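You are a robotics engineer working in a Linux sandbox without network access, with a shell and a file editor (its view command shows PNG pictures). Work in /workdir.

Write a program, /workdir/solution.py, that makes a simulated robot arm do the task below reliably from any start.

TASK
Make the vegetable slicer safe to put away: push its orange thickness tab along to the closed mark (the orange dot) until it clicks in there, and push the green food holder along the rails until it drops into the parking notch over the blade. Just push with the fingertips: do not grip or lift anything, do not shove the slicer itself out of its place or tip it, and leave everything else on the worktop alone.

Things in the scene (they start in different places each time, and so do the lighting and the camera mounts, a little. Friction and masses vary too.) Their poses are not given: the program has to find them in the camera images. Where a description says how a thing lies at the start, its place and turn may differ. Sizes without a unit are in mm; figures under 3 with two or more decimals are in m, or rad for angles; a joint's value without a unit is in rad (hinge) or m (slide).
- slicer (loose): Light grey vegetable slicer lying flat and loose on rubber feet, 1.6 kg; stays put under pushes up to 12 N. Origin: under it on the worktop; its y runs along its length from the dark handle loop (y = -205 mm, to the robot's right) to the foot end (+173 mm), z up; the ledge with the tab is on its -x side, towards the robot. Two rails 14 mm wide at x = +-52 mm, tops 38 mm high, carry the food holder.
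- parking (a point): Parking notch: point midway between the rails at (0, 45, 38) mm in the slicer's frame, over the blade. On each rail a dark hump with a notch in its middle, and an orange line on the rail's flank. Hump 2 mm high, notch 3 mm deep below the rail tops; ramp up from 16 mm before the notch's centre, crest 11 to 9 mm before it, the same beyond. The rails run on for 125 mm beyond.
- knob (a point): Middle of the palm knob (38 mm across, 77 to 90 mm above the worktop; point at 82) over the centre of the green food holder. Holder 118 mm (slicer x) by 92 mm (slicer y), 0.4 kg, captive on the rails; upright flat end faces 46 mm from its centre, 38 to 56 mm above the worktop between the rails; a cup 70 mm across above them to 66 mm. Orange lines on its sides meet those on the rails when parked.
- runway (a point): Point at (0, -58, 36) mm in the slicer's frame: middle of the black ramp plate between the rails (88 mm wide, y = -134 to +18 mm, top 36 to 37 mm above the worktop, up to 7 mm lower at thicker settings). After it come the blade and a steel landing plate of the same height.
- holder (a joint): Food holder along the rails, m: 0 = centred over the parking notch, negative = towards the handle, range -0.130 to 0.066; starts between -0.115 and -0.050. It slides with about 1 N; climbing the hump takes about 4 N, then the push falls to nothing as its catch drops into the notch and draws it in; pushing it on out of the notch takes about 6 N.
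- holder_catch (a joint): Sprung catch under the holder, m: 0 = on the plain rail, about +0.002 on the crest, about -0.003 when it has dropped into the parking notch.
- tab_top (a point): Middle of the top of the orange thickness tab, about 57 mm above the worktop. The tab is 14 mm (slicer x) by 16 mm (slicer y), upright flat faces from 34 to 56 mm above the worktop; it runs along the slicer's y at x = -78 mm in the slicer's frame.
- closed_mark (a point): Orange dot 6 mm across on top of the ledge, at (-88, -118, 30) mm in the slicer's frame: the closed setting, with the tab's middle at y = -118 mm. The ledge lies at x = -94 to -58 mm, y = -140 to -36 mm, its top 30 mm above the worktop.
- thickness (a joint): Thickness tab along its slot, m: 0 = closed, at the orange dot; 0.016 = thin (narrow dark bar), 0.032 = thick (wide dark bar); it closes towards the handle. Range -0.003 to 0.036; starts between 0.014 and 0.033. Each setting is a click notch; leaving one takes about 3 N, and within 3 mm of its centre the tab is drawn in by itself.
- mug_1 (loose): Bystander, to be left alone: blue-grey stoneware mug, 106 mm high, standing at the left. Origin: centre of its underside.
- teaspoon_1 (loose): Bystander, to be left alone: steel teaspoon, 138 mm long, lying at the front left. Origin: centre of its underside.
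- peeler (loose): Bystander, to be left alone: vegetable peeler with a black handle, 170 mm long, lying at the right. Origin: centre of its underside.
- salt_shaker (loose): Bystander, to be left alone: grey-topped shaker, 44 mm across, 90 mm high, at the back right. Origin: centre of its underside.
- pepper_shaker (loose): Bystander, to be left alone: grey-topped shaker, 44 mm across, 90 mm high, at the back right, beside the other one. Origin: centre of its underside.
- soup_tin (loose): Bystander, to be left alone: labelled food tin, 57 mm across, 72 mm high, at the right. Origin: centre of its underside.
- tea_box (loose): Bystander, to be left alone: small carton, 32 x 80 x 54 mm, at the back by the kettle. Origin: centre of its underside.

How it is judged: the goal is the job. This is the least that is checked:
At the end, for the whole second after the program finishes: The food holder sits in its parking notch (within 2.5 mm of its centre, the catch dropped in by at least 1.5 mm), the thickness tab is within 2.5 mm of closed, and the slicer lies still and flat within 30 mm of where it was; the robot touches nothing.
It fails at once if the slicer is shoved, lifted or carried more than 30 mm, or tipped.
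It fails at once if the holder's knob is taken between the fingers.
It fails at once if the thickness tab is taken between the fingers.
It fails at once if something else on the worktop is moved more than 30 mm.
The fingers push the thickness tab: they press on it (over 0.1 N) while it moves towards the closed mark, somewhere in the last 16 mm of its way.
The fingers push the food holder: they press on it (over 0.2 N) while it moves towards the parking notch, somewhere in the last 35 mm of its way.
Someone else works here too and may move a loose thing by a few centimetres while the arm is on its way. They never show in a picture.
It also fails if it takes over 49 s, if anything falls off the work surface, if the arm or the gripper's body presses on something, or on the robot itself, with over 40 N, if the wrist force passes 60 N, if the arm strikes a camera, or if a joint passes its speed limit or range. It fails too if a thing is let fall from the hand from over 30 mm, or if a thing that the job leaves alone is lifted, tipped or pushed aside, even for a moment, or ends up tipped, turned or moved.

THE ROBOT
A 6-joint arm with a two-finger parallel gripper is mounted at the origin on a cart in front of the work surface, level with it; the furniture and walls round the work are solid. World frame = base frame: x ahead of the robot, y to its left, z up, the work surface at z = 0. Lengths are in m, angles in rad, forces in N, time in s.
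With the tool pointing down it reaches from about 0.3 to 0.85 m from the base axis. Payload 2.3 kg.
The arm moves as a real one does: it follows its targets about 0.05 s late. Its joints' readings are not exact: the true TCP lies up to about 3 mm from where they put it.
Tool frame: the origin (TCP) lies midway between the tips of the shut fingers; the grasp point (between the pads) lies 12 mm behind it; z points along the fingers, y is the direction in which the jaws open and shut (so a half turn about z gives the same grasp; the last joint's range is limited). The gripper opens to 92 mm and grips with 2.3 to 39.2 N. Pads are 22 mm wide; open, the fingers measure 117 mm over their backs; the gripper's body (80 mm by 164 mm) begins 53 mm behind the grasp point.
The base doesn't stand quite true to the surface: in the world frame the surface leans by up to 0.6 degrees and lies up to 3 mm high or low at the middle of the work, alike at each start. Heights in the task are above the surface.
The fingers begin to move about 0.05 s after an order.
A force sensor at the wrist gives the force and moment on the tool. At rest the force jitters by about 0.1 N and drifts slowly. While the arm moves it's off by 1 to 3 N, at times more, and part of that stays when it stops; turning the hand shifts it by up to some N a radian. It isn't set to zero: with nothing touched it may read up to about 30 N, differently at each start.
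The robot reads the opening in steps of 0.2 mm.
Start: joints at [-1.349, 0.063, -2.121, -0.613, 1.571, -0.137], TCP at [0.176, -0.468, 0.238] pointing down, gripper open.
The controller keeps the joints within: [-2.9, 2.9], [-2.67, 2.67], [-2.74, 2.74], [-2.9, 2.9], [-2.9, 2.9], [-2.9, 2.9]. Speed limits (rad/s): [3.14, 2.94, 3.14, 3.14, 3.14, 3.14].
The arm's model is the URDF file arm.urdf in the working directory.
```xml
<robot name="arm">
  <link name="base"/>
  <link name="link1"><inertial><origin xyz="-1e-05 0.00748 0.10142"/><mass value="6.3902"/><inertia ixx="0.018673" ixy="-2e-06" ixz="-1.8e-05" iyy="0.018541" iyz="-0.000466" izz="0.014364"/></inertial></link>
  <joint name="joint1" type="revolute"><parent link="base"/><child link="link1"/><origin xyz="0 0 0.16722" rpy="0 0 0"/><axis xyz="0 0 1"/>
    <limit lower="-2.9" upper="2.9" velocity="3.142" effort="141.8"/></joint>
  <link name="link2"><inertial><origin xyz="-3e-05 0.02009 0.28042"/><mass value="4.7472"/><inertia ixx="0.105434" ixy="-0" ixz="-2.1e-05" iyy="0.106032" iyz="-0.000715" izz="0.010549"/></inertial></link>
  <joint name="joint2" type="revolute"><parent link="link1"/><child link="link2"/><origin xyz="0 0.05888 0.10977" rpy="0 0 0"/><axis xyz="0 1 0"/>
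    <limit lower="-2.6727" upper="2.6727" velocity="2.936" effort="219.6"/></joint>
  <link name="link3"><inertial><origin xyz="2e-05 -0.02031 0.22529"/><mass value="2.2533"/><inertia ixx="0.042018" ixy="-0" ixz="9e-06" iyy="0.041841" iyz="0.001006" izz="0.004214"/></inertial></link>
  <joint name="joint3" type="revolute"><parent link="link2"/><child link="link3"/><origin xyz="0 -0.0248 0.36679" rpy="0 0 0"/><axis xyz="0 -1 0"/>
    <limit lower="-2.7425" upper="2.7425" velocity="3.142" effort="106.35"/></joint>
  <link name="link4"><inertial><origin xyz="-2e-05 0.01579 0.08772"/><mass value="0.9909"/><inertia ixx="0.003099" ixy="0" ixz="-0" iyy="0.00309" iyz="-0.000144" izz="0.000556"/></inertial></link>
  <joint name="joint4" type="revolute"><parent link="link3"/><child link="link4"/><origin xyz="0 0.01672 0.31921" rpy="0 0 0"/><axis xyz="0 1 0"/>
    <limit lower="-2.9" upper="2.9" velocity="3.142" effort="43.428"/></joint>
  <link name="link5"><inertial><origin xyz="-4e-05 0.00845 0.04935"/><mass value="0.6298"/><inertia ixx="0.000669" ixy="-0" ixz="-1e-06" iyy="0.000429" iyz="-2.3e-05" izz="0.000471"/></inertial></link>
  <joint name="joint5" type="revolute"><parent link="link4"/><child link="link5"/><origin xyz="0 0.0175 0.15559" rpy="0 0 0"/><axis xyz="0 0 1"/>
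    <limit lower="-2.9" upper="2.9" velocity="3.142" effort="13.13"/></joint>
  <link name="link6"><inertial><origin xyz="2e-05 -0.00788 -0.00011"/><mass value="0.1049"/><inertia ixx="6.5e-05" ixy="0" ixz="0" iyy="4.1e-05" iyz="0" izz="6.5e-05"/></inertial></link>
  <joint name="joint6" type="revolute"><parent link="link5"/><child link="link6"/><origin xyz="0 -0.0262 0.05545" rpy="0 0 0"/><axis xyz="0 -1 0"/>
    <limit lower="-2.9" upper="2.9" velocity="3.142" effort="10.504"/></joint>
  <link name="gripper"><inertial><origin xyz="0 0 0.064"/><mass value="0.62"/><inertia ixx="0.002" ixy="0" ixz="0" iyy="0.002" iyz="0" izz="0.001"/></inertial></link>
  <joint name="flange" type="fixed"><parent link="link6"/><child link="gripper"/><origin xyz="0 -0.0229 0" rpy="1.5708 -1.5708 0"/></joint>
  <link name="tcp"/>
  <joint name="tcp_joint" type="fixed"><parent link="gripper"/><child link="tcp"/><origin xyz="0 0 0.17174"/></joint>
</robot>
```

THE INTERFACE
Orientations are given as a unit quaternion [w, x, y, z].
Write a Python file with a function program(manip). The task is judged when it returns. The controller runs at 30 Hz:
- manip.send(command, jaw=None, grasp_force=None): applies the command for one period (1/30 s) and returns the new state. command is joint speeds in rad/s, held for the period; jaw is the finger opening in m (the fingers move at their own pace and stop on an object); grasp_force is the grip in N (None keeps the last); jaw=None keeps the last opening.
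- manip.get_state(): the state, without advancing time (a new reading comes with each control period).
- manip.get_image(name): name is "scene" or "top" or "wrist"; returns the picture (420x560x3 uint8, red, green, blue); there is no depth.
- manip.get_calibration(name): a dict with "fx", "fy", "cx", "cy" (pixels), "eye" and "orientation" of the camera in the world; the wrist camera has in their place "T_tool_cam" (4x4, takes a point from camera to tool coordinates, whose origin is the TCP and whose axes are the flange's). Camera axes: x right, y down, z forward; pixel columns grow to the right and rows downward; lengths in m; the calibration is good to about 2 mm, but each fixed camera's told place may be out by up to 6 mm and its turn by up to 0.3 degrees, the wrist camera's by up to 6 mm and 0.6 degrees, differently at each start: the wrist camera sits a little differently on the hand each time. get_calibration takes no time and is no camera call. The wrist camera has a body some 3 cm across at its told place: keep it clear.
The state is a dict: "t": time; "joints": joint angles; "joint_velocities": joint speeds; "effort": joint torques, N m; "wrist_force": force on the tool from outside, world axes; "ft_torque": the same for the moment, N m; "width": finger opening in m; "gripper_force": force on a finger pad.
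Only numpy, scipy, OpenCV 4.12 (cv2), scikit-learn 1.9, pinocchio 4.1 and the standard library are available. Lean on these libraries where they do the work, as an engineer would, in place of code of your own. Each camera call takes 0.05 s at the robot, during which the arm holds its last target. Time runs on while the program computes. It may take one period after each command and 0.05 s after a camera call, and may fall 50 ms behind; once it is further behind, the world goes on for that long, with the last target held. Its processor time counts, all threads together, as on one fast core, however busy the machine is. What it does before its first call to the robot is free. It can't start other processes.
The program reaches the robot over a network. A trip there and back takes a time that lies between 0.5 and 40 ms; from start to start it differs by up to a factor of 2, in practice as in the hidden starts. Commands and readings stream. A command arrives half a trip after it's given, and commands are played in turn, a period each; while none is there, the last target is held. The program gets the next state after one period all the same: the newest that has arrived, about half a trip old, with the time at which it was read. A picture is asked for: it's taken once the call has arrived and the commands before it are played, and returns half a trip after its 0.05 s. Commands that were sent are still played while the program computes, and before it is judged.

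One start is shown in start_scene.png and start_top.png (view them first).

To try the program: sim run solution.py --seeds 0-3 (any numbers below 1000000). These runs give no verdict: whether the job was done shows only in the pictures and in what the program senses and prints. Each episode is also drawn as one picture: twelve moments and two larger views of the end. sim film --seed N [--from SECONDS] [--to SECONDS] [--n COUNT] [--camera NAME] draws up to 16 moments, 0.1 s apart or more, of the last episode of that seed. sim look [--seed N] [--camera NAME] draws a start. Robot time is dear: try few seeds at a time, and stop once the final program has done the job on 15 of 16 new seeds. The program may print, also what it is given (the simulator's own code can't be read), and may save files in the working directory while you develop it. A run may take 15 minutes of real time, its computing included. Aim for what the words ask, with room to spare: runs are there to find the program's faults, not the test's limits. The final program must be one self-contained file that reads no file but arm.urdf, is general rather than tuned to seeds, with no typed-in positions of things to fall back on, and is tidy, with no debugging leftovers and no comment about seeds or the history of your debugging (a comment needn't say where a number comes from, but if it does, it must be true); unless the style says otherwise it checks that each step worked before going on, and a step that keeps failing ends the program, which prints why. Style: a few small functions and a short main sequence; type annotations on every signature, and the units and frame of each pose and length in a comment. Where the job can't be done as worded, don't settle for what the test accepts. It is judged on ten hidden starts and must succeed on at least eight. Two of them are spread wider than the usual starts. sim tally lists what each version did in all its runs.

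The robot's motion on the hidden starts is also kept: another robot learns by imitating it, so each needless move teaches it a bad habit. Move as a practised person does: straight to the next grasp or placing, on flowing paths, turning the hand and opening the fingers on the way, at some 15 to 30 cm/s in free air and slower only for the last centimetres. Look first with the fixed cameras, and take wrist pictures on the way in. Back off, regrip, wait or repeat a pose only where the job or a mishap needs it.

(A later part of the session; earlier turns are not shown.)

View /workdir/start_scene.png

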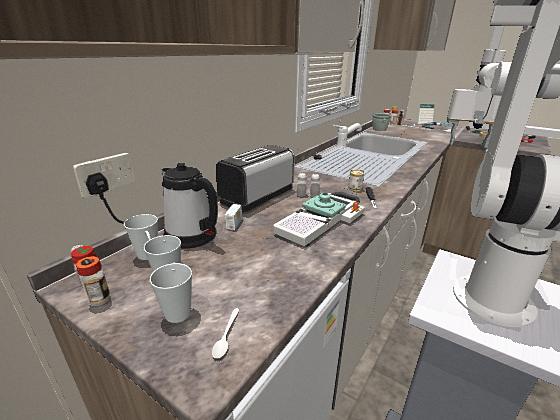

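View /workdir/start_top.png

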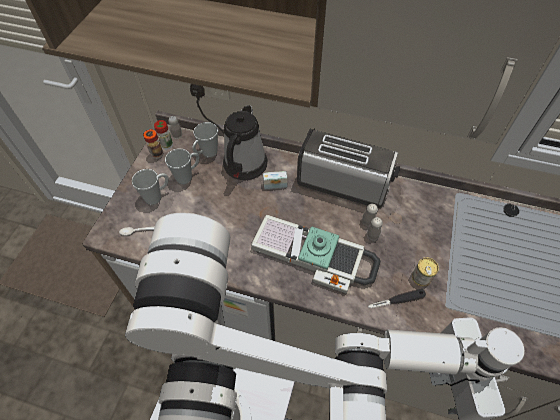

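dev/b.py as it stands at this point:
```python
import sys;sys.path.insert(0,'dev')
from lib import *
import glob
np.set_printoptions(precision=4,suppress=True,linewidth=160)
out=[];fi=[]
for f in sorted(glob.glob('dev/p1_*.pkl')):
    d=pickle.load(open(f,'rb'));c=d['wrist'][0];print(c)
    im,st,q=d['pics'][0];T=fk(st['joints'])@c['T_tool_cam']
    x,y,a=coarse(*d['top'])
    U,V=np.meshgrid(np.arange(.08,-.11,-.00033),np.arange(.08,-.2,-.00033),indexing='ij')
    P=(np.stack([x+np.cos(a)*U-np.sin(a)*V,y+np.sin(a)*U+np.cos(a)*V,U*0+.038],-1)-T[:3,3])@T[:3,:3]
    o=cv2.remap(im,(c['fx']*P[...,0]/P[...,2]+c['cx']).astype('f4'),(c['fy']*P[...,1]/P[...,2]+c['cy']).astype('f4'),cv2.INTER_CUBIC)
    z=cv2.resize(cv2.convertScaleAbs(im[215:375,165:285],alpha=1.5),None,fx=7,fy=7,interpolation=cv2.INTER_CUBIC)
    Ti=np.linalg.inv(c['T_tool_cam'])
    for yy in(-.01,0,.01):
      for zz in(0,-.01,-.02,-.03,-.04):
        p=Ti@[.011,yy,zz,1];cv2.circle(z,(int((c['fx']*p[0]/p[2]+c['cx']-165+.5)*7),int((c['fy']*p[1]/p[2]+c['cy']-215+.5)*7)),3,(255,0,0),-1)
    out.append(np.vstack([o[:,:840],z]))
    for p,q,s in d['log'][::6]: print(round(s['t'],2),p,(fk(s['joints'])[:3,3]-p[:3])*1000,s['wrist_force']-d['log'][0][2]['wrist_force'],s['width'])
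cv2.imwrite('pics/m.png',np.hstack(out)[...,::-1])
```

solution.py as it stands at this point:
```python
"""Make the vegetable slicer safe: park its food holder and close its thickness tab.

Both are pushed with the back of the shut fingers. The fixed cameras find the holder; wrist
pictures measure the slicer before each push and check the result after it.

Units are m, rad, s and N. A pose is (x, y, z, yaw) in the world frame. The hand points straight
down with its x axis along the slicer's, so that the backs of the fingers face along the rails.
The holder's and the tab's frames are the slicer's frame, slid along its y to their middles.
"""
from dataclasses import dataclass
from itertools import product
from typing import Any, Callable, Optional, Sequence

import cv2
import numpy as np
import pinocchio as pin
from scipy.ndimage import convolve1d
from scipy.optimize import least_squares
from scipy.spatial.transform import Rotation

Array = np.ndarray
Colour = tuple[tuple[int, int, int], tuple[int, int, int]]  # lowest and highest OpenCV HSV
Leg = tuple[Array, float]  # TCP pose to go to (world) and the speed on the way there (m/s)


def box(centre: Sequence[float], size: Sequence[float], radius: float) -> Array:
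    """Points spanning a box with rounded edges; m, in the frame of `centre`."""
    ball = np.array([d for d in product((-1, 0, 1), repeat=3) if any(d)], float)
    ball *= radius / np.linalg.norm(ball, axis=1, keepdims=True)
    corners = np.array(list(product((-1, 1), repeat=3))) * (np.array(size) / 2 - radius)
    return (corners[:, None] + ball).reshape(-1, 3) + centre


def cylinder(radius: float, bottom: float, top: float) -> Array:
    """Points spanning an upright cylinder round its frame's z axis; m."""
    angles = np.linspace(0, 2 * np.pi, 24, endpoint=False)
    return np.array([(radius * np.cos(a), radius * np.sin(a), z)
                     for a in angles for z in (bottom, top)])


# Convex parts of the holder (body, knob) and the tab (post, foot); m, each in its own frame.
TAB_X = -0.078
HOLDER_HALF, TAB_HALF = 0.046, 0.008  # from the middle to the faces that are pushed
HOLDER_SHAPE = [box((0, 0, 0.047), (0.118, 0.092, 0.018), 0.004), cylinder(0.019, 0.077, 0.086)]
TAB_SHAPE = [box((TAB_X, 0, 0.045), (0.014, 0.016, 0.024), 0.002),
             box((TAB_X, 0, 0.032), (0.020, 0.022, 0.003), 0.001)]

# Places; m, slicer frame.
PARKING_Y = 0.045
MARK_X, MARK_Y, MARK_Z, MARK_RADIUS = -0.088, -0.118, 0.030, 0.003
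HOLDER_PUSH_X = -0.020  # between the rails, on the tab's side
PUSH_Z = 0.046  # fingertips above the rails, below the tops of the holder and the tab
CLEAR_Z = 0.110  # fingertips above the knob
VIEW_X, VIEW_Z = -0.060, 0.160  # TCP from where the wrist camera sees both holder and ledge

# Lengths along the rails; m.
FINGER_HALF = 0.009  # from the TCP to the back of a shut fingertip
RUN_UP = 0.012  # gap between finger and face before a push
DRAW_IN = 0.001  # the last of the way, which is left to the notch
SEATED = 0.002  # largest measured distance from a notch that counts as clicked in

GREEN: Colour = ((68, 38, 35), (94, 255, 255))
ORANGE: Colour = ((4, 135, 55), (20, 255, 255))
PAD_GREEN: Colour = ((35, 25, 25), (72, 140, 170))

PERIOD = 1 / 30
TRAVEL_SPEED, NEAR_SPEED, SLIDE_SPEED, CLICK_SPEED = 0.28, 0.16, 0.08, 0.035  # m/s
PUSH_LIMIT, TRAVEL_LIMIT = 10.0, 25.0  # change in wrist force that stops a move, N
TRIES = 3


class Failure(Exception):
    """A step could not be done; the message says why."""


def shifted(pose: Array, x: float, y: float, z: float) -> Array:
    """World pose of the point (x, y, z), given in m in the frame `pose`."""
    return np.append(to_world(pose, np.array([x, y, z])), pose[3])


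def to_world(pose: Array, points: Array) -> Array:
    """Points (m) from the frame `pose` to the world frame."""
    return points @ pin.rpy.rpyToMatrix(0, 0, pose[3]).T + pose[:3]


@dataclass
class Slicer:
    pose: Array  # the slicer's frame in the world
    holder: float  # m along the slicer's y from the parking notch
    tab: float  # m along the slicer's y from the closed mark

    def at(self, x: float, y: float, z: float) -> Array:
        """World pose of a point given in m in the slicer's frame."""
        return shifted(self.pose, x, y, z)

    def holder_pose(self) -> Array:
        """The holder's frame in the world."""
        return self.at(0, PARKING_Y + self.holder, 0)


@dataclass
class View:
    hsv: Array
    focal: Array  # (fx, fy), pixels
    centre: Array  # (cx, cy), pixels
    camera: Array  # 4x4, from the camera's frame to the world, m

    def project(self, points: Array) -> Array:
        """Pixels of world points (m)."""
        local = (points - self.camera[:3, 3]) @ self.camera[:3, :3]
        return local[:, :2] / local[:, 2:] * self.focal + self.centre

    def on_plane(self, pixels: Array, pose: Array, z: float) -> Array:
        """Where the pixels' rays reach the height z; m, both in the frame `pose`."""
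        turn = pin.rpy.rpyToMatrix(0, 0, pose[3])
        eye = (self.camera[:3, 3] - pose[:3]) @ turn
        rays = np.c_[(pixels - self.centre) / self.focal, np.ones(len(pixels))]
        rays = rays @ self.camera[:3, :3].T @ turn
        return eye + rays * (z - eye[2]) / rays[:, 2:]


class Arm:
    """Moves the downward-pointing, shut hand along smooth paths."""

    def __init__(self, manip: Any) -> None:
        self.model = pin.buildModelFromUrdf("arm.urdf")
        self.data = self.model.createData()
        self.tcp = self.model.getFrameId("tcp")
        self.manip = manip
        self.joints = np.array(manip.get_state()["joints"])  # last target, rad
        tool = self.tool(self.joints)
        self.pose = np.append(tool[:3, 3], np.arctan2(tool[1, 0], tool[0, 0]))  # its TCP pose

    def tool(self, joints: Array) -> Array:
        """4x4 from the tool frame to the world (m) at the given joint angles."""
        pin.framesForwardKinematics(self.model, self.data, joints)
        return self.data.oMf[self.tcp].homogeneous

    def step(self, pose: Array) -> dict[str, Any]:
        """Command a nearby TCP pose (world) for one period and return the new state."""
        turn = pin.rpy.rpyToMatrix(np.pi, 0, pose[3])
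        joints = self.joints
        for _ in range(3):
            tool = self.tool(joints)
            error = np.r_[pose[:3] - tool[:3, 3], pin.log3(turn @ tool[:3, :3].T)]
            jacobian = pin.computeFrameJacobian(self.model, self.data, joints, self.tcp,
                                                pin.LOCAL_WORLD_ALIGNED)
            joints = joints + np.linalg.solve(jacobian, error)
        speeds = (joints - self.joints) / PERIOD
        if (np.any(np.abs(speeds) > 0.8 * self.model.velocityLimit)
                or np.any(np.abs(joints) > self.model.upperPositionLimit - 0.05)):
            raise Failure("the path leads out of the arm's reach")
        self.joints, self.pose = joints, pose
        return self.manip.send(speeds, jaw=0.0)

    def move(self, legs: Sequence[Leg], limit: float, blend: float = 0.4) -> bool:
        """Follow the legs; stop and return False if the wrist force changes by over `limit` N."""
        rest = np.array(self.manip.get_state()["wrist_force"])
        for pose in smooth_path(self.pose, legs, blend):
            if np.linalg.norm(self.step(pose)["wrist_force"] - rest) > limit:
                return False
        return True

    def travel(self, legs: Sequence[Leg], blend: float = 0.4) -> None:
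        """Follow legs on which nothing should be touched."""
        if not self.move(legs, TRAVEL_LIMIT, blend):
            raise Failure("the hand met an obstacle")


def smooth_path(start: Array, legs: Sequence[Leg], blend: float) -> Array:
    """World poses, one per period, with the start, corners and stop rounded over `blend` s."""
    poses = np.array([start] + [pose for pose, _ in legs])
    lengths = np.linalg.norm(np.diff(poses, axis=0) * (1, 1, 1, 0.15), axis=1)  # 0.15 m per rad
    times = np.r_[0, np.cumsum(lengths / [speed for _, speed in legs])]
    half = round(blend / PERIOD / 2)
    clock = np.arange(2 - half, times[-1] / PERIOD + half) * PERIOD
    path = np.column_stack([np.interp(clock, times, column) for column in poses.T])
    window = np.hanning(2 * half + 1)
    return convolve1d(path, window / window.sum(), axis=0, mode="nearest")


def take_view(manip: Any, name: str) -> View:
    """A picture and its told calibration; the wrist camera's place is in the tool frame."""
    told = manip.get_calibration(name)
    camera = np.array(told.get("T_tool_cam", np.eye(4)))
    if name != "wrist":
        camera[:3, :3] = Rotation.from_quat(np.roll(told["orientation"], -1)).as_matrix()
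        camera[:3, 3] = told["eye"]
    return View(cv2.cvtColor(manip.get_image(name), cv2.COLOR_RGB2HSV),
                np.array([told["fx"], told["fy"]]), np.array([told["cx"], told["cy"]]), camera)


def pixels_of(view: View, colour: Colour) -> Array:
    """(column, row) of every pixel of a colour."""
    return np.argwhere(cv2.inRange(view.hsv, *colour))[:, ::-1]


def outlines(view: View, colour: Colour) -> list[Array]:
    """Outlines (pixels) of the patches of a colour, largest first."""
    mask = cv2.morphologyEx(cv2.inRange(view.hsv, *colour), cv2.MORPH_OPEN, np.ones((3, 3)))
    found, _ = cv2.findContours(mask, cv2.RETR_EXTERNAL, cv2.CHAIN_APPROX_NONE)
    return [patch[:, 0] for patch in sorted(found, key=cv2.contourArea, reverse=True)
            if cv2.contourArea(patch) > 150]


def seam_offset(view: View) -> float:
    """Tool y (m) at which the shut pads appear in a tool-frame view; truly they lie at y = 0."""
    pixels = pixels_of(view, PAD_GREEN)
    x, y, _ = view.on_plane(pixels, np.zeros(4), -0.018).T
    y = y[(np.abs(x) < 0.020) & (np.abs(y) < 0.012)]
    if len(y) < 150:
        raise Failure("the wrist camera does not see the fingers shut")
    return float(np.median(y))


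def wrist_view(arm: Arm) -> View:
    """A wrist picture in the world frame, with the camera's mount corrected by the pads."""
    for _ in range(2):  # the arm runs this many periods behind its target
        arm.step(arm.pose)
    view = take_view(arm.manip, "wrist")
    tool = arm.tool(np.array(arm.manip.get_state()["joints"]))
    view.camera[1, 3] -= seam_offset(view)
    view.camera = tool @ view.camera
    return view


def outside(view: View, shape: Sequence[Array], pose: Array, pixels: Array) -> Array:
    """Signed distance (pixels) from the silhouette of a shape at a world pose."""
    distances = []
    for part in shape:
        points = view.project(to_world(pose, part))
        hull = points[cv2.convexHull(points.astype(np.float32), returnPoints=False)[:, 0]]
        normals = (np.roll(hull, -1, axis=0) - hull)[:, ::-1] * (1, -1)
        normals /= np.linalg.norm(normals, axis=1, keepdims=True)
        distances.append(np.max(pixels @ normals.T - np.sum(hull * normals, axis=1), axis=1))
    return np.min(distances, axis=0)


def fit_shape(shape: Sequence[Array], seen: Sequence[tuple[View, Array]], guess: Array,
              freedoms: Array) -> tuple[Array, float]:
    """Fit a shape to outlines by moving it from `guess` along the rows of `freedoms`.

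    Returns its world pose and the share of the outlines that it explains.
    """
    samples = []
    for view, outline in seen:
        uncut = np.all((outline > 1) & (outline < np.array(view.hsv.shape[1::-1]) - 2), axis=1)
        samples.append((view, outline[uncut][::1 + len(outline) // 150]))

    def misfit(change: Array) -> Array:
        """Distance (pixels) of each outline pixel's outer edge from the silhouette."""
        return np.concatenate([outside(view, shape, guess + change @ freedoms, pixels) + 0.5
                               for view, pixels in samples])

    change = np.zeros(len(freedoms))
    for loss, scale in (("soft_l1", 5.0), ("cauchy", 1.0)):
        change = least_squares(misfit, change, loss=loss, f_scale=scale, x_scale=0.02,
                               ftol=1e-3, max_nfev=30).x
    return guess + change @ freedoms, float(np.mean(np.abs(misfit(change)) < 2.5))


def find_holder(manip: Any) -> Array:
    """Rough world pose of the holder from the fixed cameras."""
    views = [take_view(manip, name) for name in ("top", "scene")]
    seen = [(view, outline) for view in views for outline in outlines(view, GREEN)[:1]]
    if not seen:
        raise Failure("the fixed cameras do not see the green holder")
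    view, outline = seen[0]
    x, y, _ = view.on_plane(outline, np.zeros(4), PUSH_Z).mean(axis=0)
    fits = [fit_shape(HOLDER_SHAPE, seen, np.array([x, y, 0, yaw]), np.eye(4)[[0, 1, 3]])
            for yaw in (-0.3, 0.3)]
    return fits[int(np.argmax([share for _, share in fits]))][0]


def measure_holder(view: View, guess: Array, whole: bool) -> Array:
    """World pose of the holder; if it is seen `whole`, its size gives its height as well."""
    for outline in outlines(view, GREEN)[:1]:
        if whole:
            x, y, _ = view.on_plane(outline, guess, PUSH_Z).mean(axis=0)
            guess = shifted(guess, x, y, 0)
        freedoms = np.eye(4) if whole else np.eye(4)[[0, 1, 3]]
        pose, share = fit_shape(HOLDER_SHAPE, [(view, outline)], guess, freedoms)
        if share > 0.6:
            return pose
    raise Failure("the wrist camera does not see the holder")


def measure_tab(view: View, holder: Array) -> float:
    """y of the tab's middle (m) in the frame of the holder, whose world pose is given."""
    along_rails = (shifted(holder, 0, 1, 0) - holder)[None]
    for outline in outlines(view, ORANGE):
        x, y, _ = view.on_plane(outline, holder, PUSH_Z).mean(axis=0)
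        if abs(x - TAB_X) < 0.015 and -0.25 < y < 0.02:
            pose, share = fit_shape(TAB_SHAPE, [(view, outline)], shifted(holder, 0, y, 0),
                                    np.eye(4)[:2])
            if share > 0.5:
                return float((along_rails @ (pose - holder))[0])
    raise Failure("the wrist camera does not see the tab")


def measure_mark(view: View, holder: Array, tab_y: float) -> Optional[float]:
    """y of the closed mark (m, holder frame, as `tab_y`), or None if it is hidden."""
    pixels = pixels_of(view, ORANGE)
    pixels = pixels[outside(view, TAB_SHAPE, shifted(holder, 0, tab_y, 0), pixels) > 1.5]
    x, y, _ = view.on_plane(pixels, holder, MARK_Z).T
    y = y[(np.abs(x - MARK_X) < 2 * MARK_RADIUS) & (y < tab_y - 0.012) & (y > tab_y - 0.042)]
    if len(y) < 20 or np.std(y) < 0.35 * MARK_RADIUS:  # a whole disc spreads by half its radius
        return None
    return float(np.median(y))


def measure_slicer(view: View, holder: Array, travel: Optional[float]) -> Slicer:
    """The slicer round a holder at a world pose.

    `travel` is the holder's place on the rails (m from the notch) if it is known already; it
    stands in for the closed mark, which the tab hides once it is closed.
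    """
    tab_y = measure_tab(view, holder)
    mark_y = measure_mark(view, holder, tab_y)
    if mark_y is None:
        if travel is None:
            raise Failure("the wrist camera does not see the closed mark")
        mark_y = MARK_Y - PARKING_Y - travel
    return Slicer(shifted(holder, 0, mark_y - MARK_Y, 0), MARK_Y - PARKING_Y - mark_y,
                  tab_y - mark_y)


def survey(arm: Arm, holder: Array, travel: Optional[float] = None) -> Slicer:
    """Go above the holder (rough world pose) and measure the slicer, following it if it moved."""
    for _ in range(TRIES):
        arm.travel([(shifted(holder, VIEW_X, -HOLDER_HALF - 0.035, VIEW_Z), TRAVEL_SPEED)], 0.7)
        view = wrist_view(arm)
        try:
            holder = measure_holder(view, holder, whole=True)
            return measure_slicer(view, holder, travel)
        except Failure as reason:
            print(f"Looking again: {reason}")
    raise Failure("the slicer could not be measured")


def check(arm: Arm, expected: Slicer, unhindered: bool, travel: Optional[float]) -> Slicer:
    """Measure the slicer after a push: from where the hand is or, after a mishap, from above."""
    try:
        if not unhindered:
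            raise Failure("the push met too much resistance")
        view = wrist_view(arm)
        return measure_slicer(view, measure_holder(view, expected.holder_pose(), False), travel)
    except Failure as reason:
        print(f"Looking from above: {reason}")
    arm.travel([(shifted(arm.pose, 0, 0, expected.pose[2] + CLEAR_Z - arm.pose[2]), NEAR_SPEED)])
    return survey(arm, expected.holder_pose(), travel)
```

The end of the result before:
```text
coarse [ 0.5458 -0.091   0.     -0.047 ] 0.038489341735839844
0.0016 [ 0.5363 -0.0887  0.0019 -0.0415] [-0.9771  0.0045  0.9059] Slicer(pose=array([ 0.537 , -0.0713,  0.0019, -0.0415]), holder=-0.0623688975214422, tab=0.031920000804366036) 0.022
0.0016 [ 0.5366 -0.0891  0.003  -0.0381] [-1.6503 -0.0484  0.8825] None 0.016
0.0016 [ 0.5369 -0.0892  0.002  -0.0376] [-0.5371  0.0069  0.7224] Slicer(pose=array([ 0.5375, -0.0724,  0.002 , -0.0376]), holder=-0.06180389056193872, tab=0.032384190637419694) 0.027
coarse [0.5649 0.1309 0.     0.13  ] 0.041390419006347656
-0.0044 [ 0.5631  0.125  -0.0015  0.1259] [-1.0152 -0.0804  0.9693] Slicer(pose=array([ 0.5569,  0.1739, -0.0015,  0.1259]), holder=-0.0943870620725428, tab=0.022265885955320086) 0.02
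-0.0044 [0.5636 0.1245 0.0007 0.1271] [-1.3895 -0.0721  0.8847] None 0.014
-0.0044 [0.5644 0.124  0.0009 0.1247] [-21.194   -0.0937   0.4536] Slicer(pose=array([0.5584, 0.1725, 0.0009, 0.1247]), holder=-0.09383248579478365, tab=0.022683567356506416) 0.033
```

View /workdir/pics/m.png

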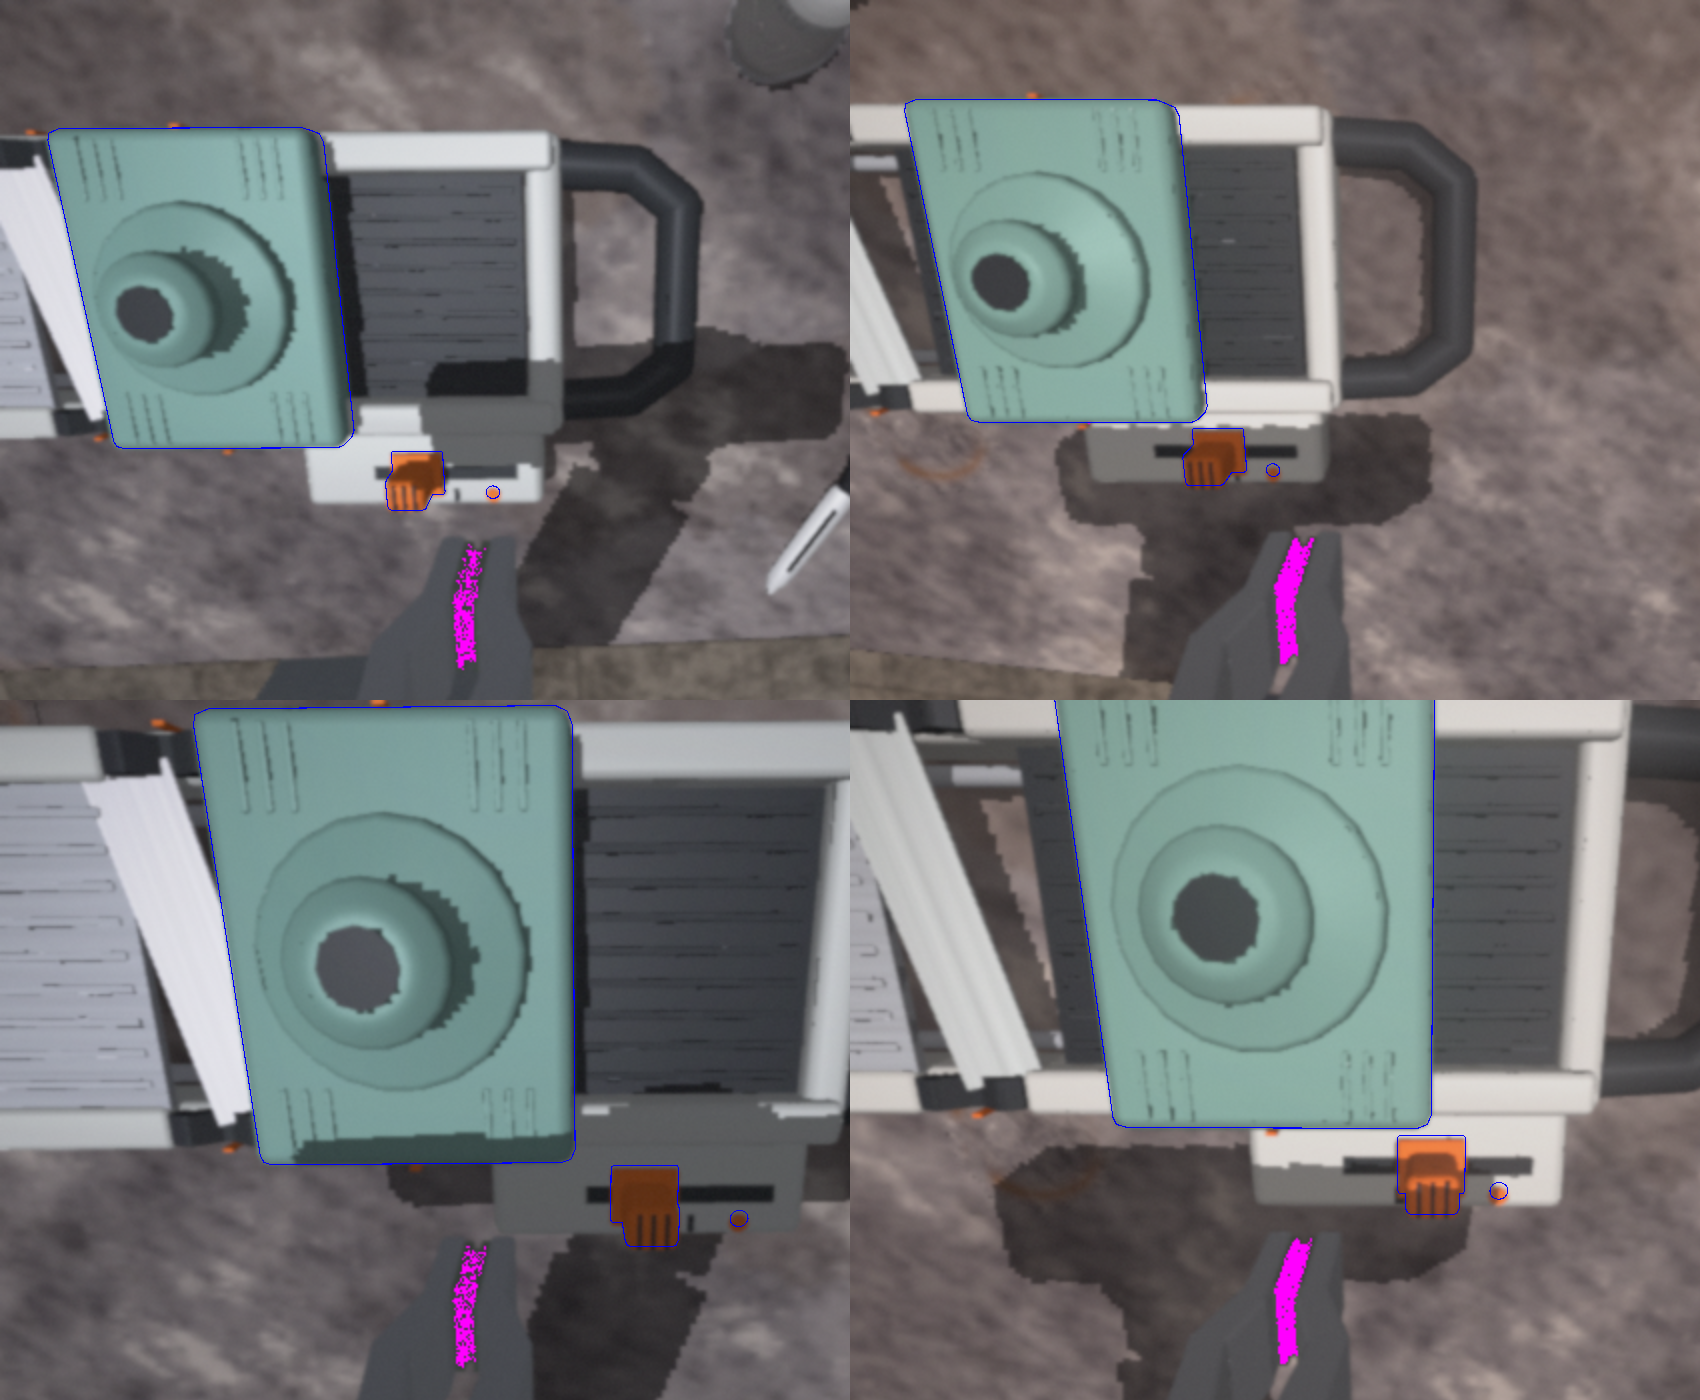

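```bash
cd /workdir; python3 - <<'E'
s=open('solution.py').read()
s=s.replace("import dataclass\n","import dataclass, replace\n")
s=s.replace("CLEAR_Z = 0.110","CLEAR_Z = 0.105")
a=s.index('    camera = np.array(told.get(');b=s.index('def pixels_of')
s=s[:a]+'''    image = manip.get_image(name)
    if name == "wrist":
        camera = np.array(told["T_tool_cam"])
        grey = image[-10:, 100:400].mean(axis=(0, 1))  # the gripper's body, for white balance
        image = cv2.transform(image, np.diag(grey.mean() / grey))
    else:
        turn = Rotation.from_quat(np.roll(told["orientation"], -1)).as_matrix()
        camera = pin.SE3(turn, np.array(told["eye"])).homogeneous
    return View(cv2.cvtColor(image, cv2.COLOR_RGB2HSV),
                np.array([told["fx"], told["fy"]]), np.array([told["cx"], told["cy"]]), camera)


'''+s[b:]
s=s[:s.index('def check(')]+'''def check(arm: Arm, expected: Slicer, in_view: bool, travel: Optional[float]) -> Slicer:
    """Measure the slicer after a push: from where the hand is or, failing that, from above."""
    if in_view:
        view = wrist_view(arm)
        try:
            holder = measure_holder(view, expected.holder_pose(), whole=False)
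            return measure_slicer(view, holder, travel)
        except Failure as reason:
            print(f"Looking from above: {reason}")
    arm.travel([(raised(arm.pose, expected), NEAR_SPEED)])
    return survey(arm, expected.holder_pose(), travel)


def raised(pose: Array, slicer: Slicer) -> Array:
    """A TCP pose (world), lifted as far as it takes to clear the slicer."""
    return shifted(pose, 0, 0, max(0.0, slicer.pose[2] + CLEAR_Z - pose[2]))


def behind(slicer: Slicer, slide: Slide, offset: float, gap: float = 0.0) -> Array:
    """TCP pose (world) `gap` m short of pushing a slide that is `offset` m from its notch."""
    reach = np.sign(offset) * (slide.half + FINGER_HALF + gap)
    return slicer.at(slide.x, slide.notch_y + offset + reach, PUSH_Z)


def push(arm: Arm, slicer: Slicer, slide: Slide, offset: float) -> bool:
    """Push a slide that is `offset` m from its notch into it; ease off if it resists too much."""
    side = np.sign(offset)
    start = behind(slicer, slide, offset, RUN_UP)
    legs = []
    if np.linalg.norm((start - arm.pose)[:3]) > RUN_UP / 2:
        legs += [(raised(arm.pose, slicer), NEAR_SPEED), (raised(start, slicer), NEAR_SPEED),
                 (shifted(start, 0, 0, 0.025), NEAR_SPEED), (start, SLIDE_SPEED)]
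    if abs(offset) > slide.slow:
        legs.append((behind(slicer, slide, side * slide.slow), SLIDE_SPEED))
    legs.append((behind(slicer, slide, side * DRAW_IN), CLICK_SPEED))
    if arm.move(legs, PUSH_LIMIT):
        return True
    print(f"The push on the {slide.name} met too much resistance")
    arm.move([(shifted(arm.pose, 0, side * RUN_UP, RUN_UP), NEAR_SPEED)], np.inf, 0.15)
    return False


def push_holder(arm: Arm, slicer: Slicer) -> Slicer:
    """Push the holder to the parking notch, go on to the tab and measure from there."""
    in_view = (push(arm, slicer, HOLDER, slicer.holder)
               and slicer.holder < 0  # otherwise the holder lies between the hand and the tab
               and arm.move([(behind(slicer, TAB, slicer.tab, RUN_UP), NEAR_SPEED)], PUSH_LIMIT))
    return check(arm, replace(slicer, holder=0.0), in_view, None)


def push_tab(arm: Arm, slicer: Slicer) -> Slicer:
    """Push the tab to the closed mark, lift the hand clear and measure from there."""
    in_view = push(arm, slicer, TAB, slicer.tab)
    if in_view:
        arm.travel([(raised(behind(slicer, TAB, slicer.tab), slicer), NEAR_SPEED)])
    return check(arm, slicer, in_view, slicer.holder)


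def seat(arm: Arm, slicer: Slicer, slide: Slide,
         attempt: Callable[[Arm, Slicer], Slicer]) -> Slicer:
    """Make attempts until the slide is measured in its notch; returns the last measurement."""
    for _ in range(TRIES):
        slicer = attempt(arm, slicer)
        offset = getattr(slicer, slide.name)
        print(f"The {slide.name} is {offset * 1000:+.1f} mm from its notch")
        if abs(offset) <= SEATED:
            return slicer
    raise Failure(f"the {slide.name} did not click in after {TRIES} pushes")


def program(manip: Any) -> None:
    cv2.setNumThreads(1)
    arm = Arm(manip)
    try:
        slicer = survey(arm, find_holder(manip))
        slicer = seat(arm, slicer, HOLDER, push_holder)  # first, as it makes room beside the tab
        seat(arm, slicer, TAB, push_tab)
        print("Done: the holder is parked and the tab is closed")
    except Failure as reason:
        print(f"Stopped: {reason}")
'''
a=s.index('# Convex parts');b=s.index('PUSH_Z =')
s=s[:a]+'''@dataclass(frozen=True)
class Slide:
    """A part that is pushed along the slicer's y into a notch; m, slicer frame."""
    name: str
    x: float  # line of the push
    notch_y: float  # the part's middle once it has clicked in
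    half: float  # from its middle to the faces that are pushed
    slow: float  # last stretch of the way, which has detents and is pushed slowly


HOLDER = Slide("holder", x=-0.020, notch_y=0.045, half=0.046, slow=0.018)
TAB = Slide("tab", x=-0.078, notch_y=-0.118, half=0.008, slow=0.040)

# Convex parts of the holder (body, knob) and the tab (post, foot); m, each in its own frame.
HOLDER_SHAPE = [box((0, 0, 0.047), (0.118, 0.092, 0.018), 0.004), cylinder(0.019, 0.077, 0.086)]
TAB_SHAPE = [box((TAB.x, 0, 0.045), (0.014, 0.016, 0.024), 0.002),
             box((TAB.x, 0, 0.032), (0.020, 0.022, 0.003), 0.001)]

# Places; m, slicer frame.
MARK_X, MARK_Y, MARK_Z, MARK_RADIUS = -0.088, TAB.notch_y, 0.030, 0.003
'''+s[b:]
s=s.replace("PARKING_Y","HOLDER.notch_y").replace("TAB_X","TAB.x")
open('solution.py','w').write(s)
E
cat > dev/wrap.py <<'E'

import pickle,os
_program=program;_ms=measure_slicer;_fh=find_holder;_so=seam_offset
np.set_printoptions(precision=4,suppress=True)
def measure_slicer(v,h,t):
    s=_ms(v,h,t);print('  [m]',s.pose,round(s.holder*1e3,1),round(s.tab*1e3,1),'holder at',h[:2]);return s
def find_holder(m):
    h=_fh(m);print('  [coarse]',h);return h
class W:
    def __init__(s,m):s.m=m;s.log=[];s.pics=[]
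    def get_state(s):return s.m.get_state()
    def get_calibration(s,n):return s.m.get_calibration(n)
    def get_image(s,n):
        i=s.m.get_image(n);s.pics.append((n,s.m.get_calibration(n),i,s.m.get_state()));return i
    def send(s,c,**k):
        st=s.m.send(c,**k);s.log.append((c,st));return st
def program(m):
    w=W(m);_program(w);k=int(w.pics[0][2].sum())%100000;print('  log',k)
    pickle.dump((w.log,w.pics),open(f'/workdir/dev/r_{k}.pkl','wb'))
E
cat > dev/w.py <<'E'
import sys,glob,pickle;sys.path.insert(0,'.')
from solution import *
for f in sorted(glob.glob('dev/p1_*.pkl')):
    d=pickle.load(open(f,'rb'))
    class M:
        get_calibration=lambda n:d['wrist'][0];get_image=lambda n:d['pics'][0][0]
    v=take_view(M,'wrist');print(seam_offset(v));r=v.hsv[265:335,205:250]
    print(np.percentile(r[cv2.inRange(r,(25,20,20),(90,255,255))>0],[5,50,95],axis=0), np.percentile(v.hsv[cv2.inRange(v.hsv,*GREEN)>0],[2,50,98],axis=0))
E
python3 dev/w.py && cat solution.py dev/wrap.py > dev/t.py && sim run dev/t.py --seeds 0-2
```

```text
0.0017576214424264401
[[50. 22. 64.]
 [56. 30. 69.]
 [65. 36. 74.]] [[ 80.  50.  69.]
 [ 82.  57. 161.]
 [ 84.  63. 185.]]
-0.004399473611548944
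[[50. 22. 65.]
 [57. 28. 77.]
 [63. 33. 85.]] [[ 81.  50.  86.]
 [ 83.  58. 169.]
 [ 84.  61. 194.]]
seed 0: stopped at 0.14 s: the program stopped with an error, or used up its computing time (0.14 s)
  peaks (forces smoothed over 0.04 s; joint_speed as a share of its limit): {'wrist_N': 0.01, 'joint_speed': 0.0}
  printed:
    Traceback (most recent call last):
      File "/workdir/dev/t.py", line 451, in program
        w=W(m);_program(w);k=int(w.pics[0][2].sum())%100000;print('  log',k)
               ~~~~~~~~^^^
      File "/workdir/dev/t.py", line 428, in program
        slicer = survey(arm, find_holder(manip))
      File "/workdir/dev/t.py", line 344, in survey
        arm.travel([(shifted(holder, VIEW_X, -HOLDER_HALF - 0.035, VIEW_Z), TRAVEL_SPEED)], 0.7)
                                              ^^^^^^^^^^^
    NameError: name 'HOLDER_HALF' is not defined. Did you mean: 'HOLDER_SHAPE'?
      [coarse] [ 0.5456 -0.0908  0.     -0.0436]
seed 1: stopped at 0.17 s: the program stopped with an error, or used up its computing time (0.17 s)
  peaks (forces smoothed over 0.04 s; joint_speed as a share of its limit): {'wrist_N': 0.01, 'joint_speed': 0.0}
  printed:
    Traceback (most recent call last):
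      File "/workdir/dev/t.py", line 451, in program
        w=W(m);_program(w);k=int(w.pics[0][2].sum())%100000;print('  log',k)
               ~~~~~~~~^^^
      File "/workdir/dev/t.py", line 428, in program
        slicer = survey(arm, find_holder(manip))
      File "/workdir/dev/t.py", line 344, in survey
        arm.travel([(shifted(holder, VIEW_X, -HOLDER_HALF - 0.035, VIEW_Z), TRAVEL_SPEED)], 0.7)
                                              ^^^^^^^^^^^
    NameError: name 'HOLDER_HALF' is not defined. Did you mean: 'HOLDER_SHAPE'?
      [coarse] [0.5649 0.1309 0.     0.1271]
seed 2: stopped at 0.14 s: the program stopped with an error, or used up its computing time (0.14 s)
  peaks (forces smoothed over 0.04 s; joint_speed as a share of its limit): {'wrist_N': 0.01, 'joint_speed': 0.0}
  printed:
    Traceback (most recent call last):
      File "/workdir/dev/t.py", line 451, in program
        w=W(m);_program(w);k=int(w.pics[0][2].sum())%100000;print('  log',k)
               ~~~~~~~~^^^
      File "/workdir/dev/t.py", line 428, in program
        slicer = survey(arm, find_holder(manip))
      File "/workdir/dev/t.py", line 344, in survey
        arm.travel([(shifted(holder, VIEW_X, -HOLDER_HALF - 0.035, VIEW_Z), TRAVEL_SPEED)], 0.7)
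                                              ^^^^^^^^^^^
    NameError: name 'HOLDER_HALF' is not defined. Did you mean: 'HOLDER_SHAPE'?
      [coarse] [ 0.5496  0.056   0.     -0.0041]
3 run
```

```bash
cd /workdir; sed -i 's/VIEW_X, -HOLDER_HALF - 0.035, VIEW_Z/*VIEWPOINT/; s/^VIEW_X, VIEW_Z = .*/VIEWPOINT = (-0.060, -0.081, 0.160)  # holder frame: TCP from where holder and ledge are seen/; s/((35, 25, 25), (72, 140, 170))/((40, 19, 25), (72, 140, 200))/' solution.py
cat > dev/names.py <<'E'
import sys,dis,builtins;sys.path.insert(0,'.')
import solution as S
def walk(c):
    for i in dis.get_instructions(c):
        if i.opname=='LOAD_GLOBAL': assert hasattr(S,i.argval) or hasattr(builtins,i.argval),i.argval
    for k in c.co_consts:
        if hasattr(k,'co_code'):walk(k)
walk(compile(open('solution.py').read(),'s','exec'))
E
python3 dev/names.py && cat solution.py dev/wrap.py > dev/t.py && sim run dev/t.py --seeds 0-1
```

```text
seed 0: ran (14.68 s)
  peaks (forces smoothed over 0.04 s; joint_speed as a share of its limit): {'wrist_N': 9.9, 'joint_speed': 0.24}
  printed:
      [coarse] [ 0.5456 -0.0908  0.     -0.0436]
      [m] [ 0.5371 -0.0713  0.0026 -0.036 ] -62.7 32.5 holder at [ 0.5365 -0.089 ]
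    The push on the holder met too much resistance
      [m] [ 0.5367 -0.0706  0.0013 -0.0449] -17.1 32.3 holder at [ 0.538  -0.0428]
    The holder is -17.1 mm from its notch
    The push on the holder met too much resistance
      [m] [ 0.5367 -0.0704  0.0016 -0.044 ] -0.2 32.2 holder at [ 0.5387 -0.0256]
    The holder is -0.2 mm from its notch
      [m] [ 0.5368 -0.0711  0.0016 -0.0441] -0.2 1.2 holder at [ 0.5388 -0.0264]
    The tab is +1.2 mm from its notch
    Done: the holder is parked and the tab is closed
      log 95655
seed 1: ran (15.5 s)
  peaks (forces smoothed over 0.04 s; joint_speed as a share of its limit): {'wrist_N': 12.5, 'joint_speed': 0.22}
  printed:
      [coarse] [0.5649 0.1309 0.     0.1271]
      [m] [0.557  0.1733 0.0008 0.1254] -94.8 22.2 holder at [0.5632 0.1239]
    The push on the holder met too much resistance
      [m] [ 0.5571  0.1721 -0.0003  0.1231] -16.6 22.5 holder at [0.5536 0.2003]
    The holder is -16.6 mm from its notch
    The push on the holder met too much resistance
      [m] [ 0.557   0.172  -0.0005  0.1196] 0.7 22.6 holder at [0.5516 0.2173]
    The holder is +0.7 mm from its notch
      [m] [ 0.5571  0.1717 -0.0005  0.1207] 0.7 1.6 holder at [0.5516 0.217 ]
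    The tab is +1.6 mm from its notch
    Done: the holder is parked and the tab is closed
      log 48039
seed 0 drawn, picture: /workdir/pics/film_8_0.png
seed 1 drawn, picture: /workdir/pics/film_8_1.png
2 run
```

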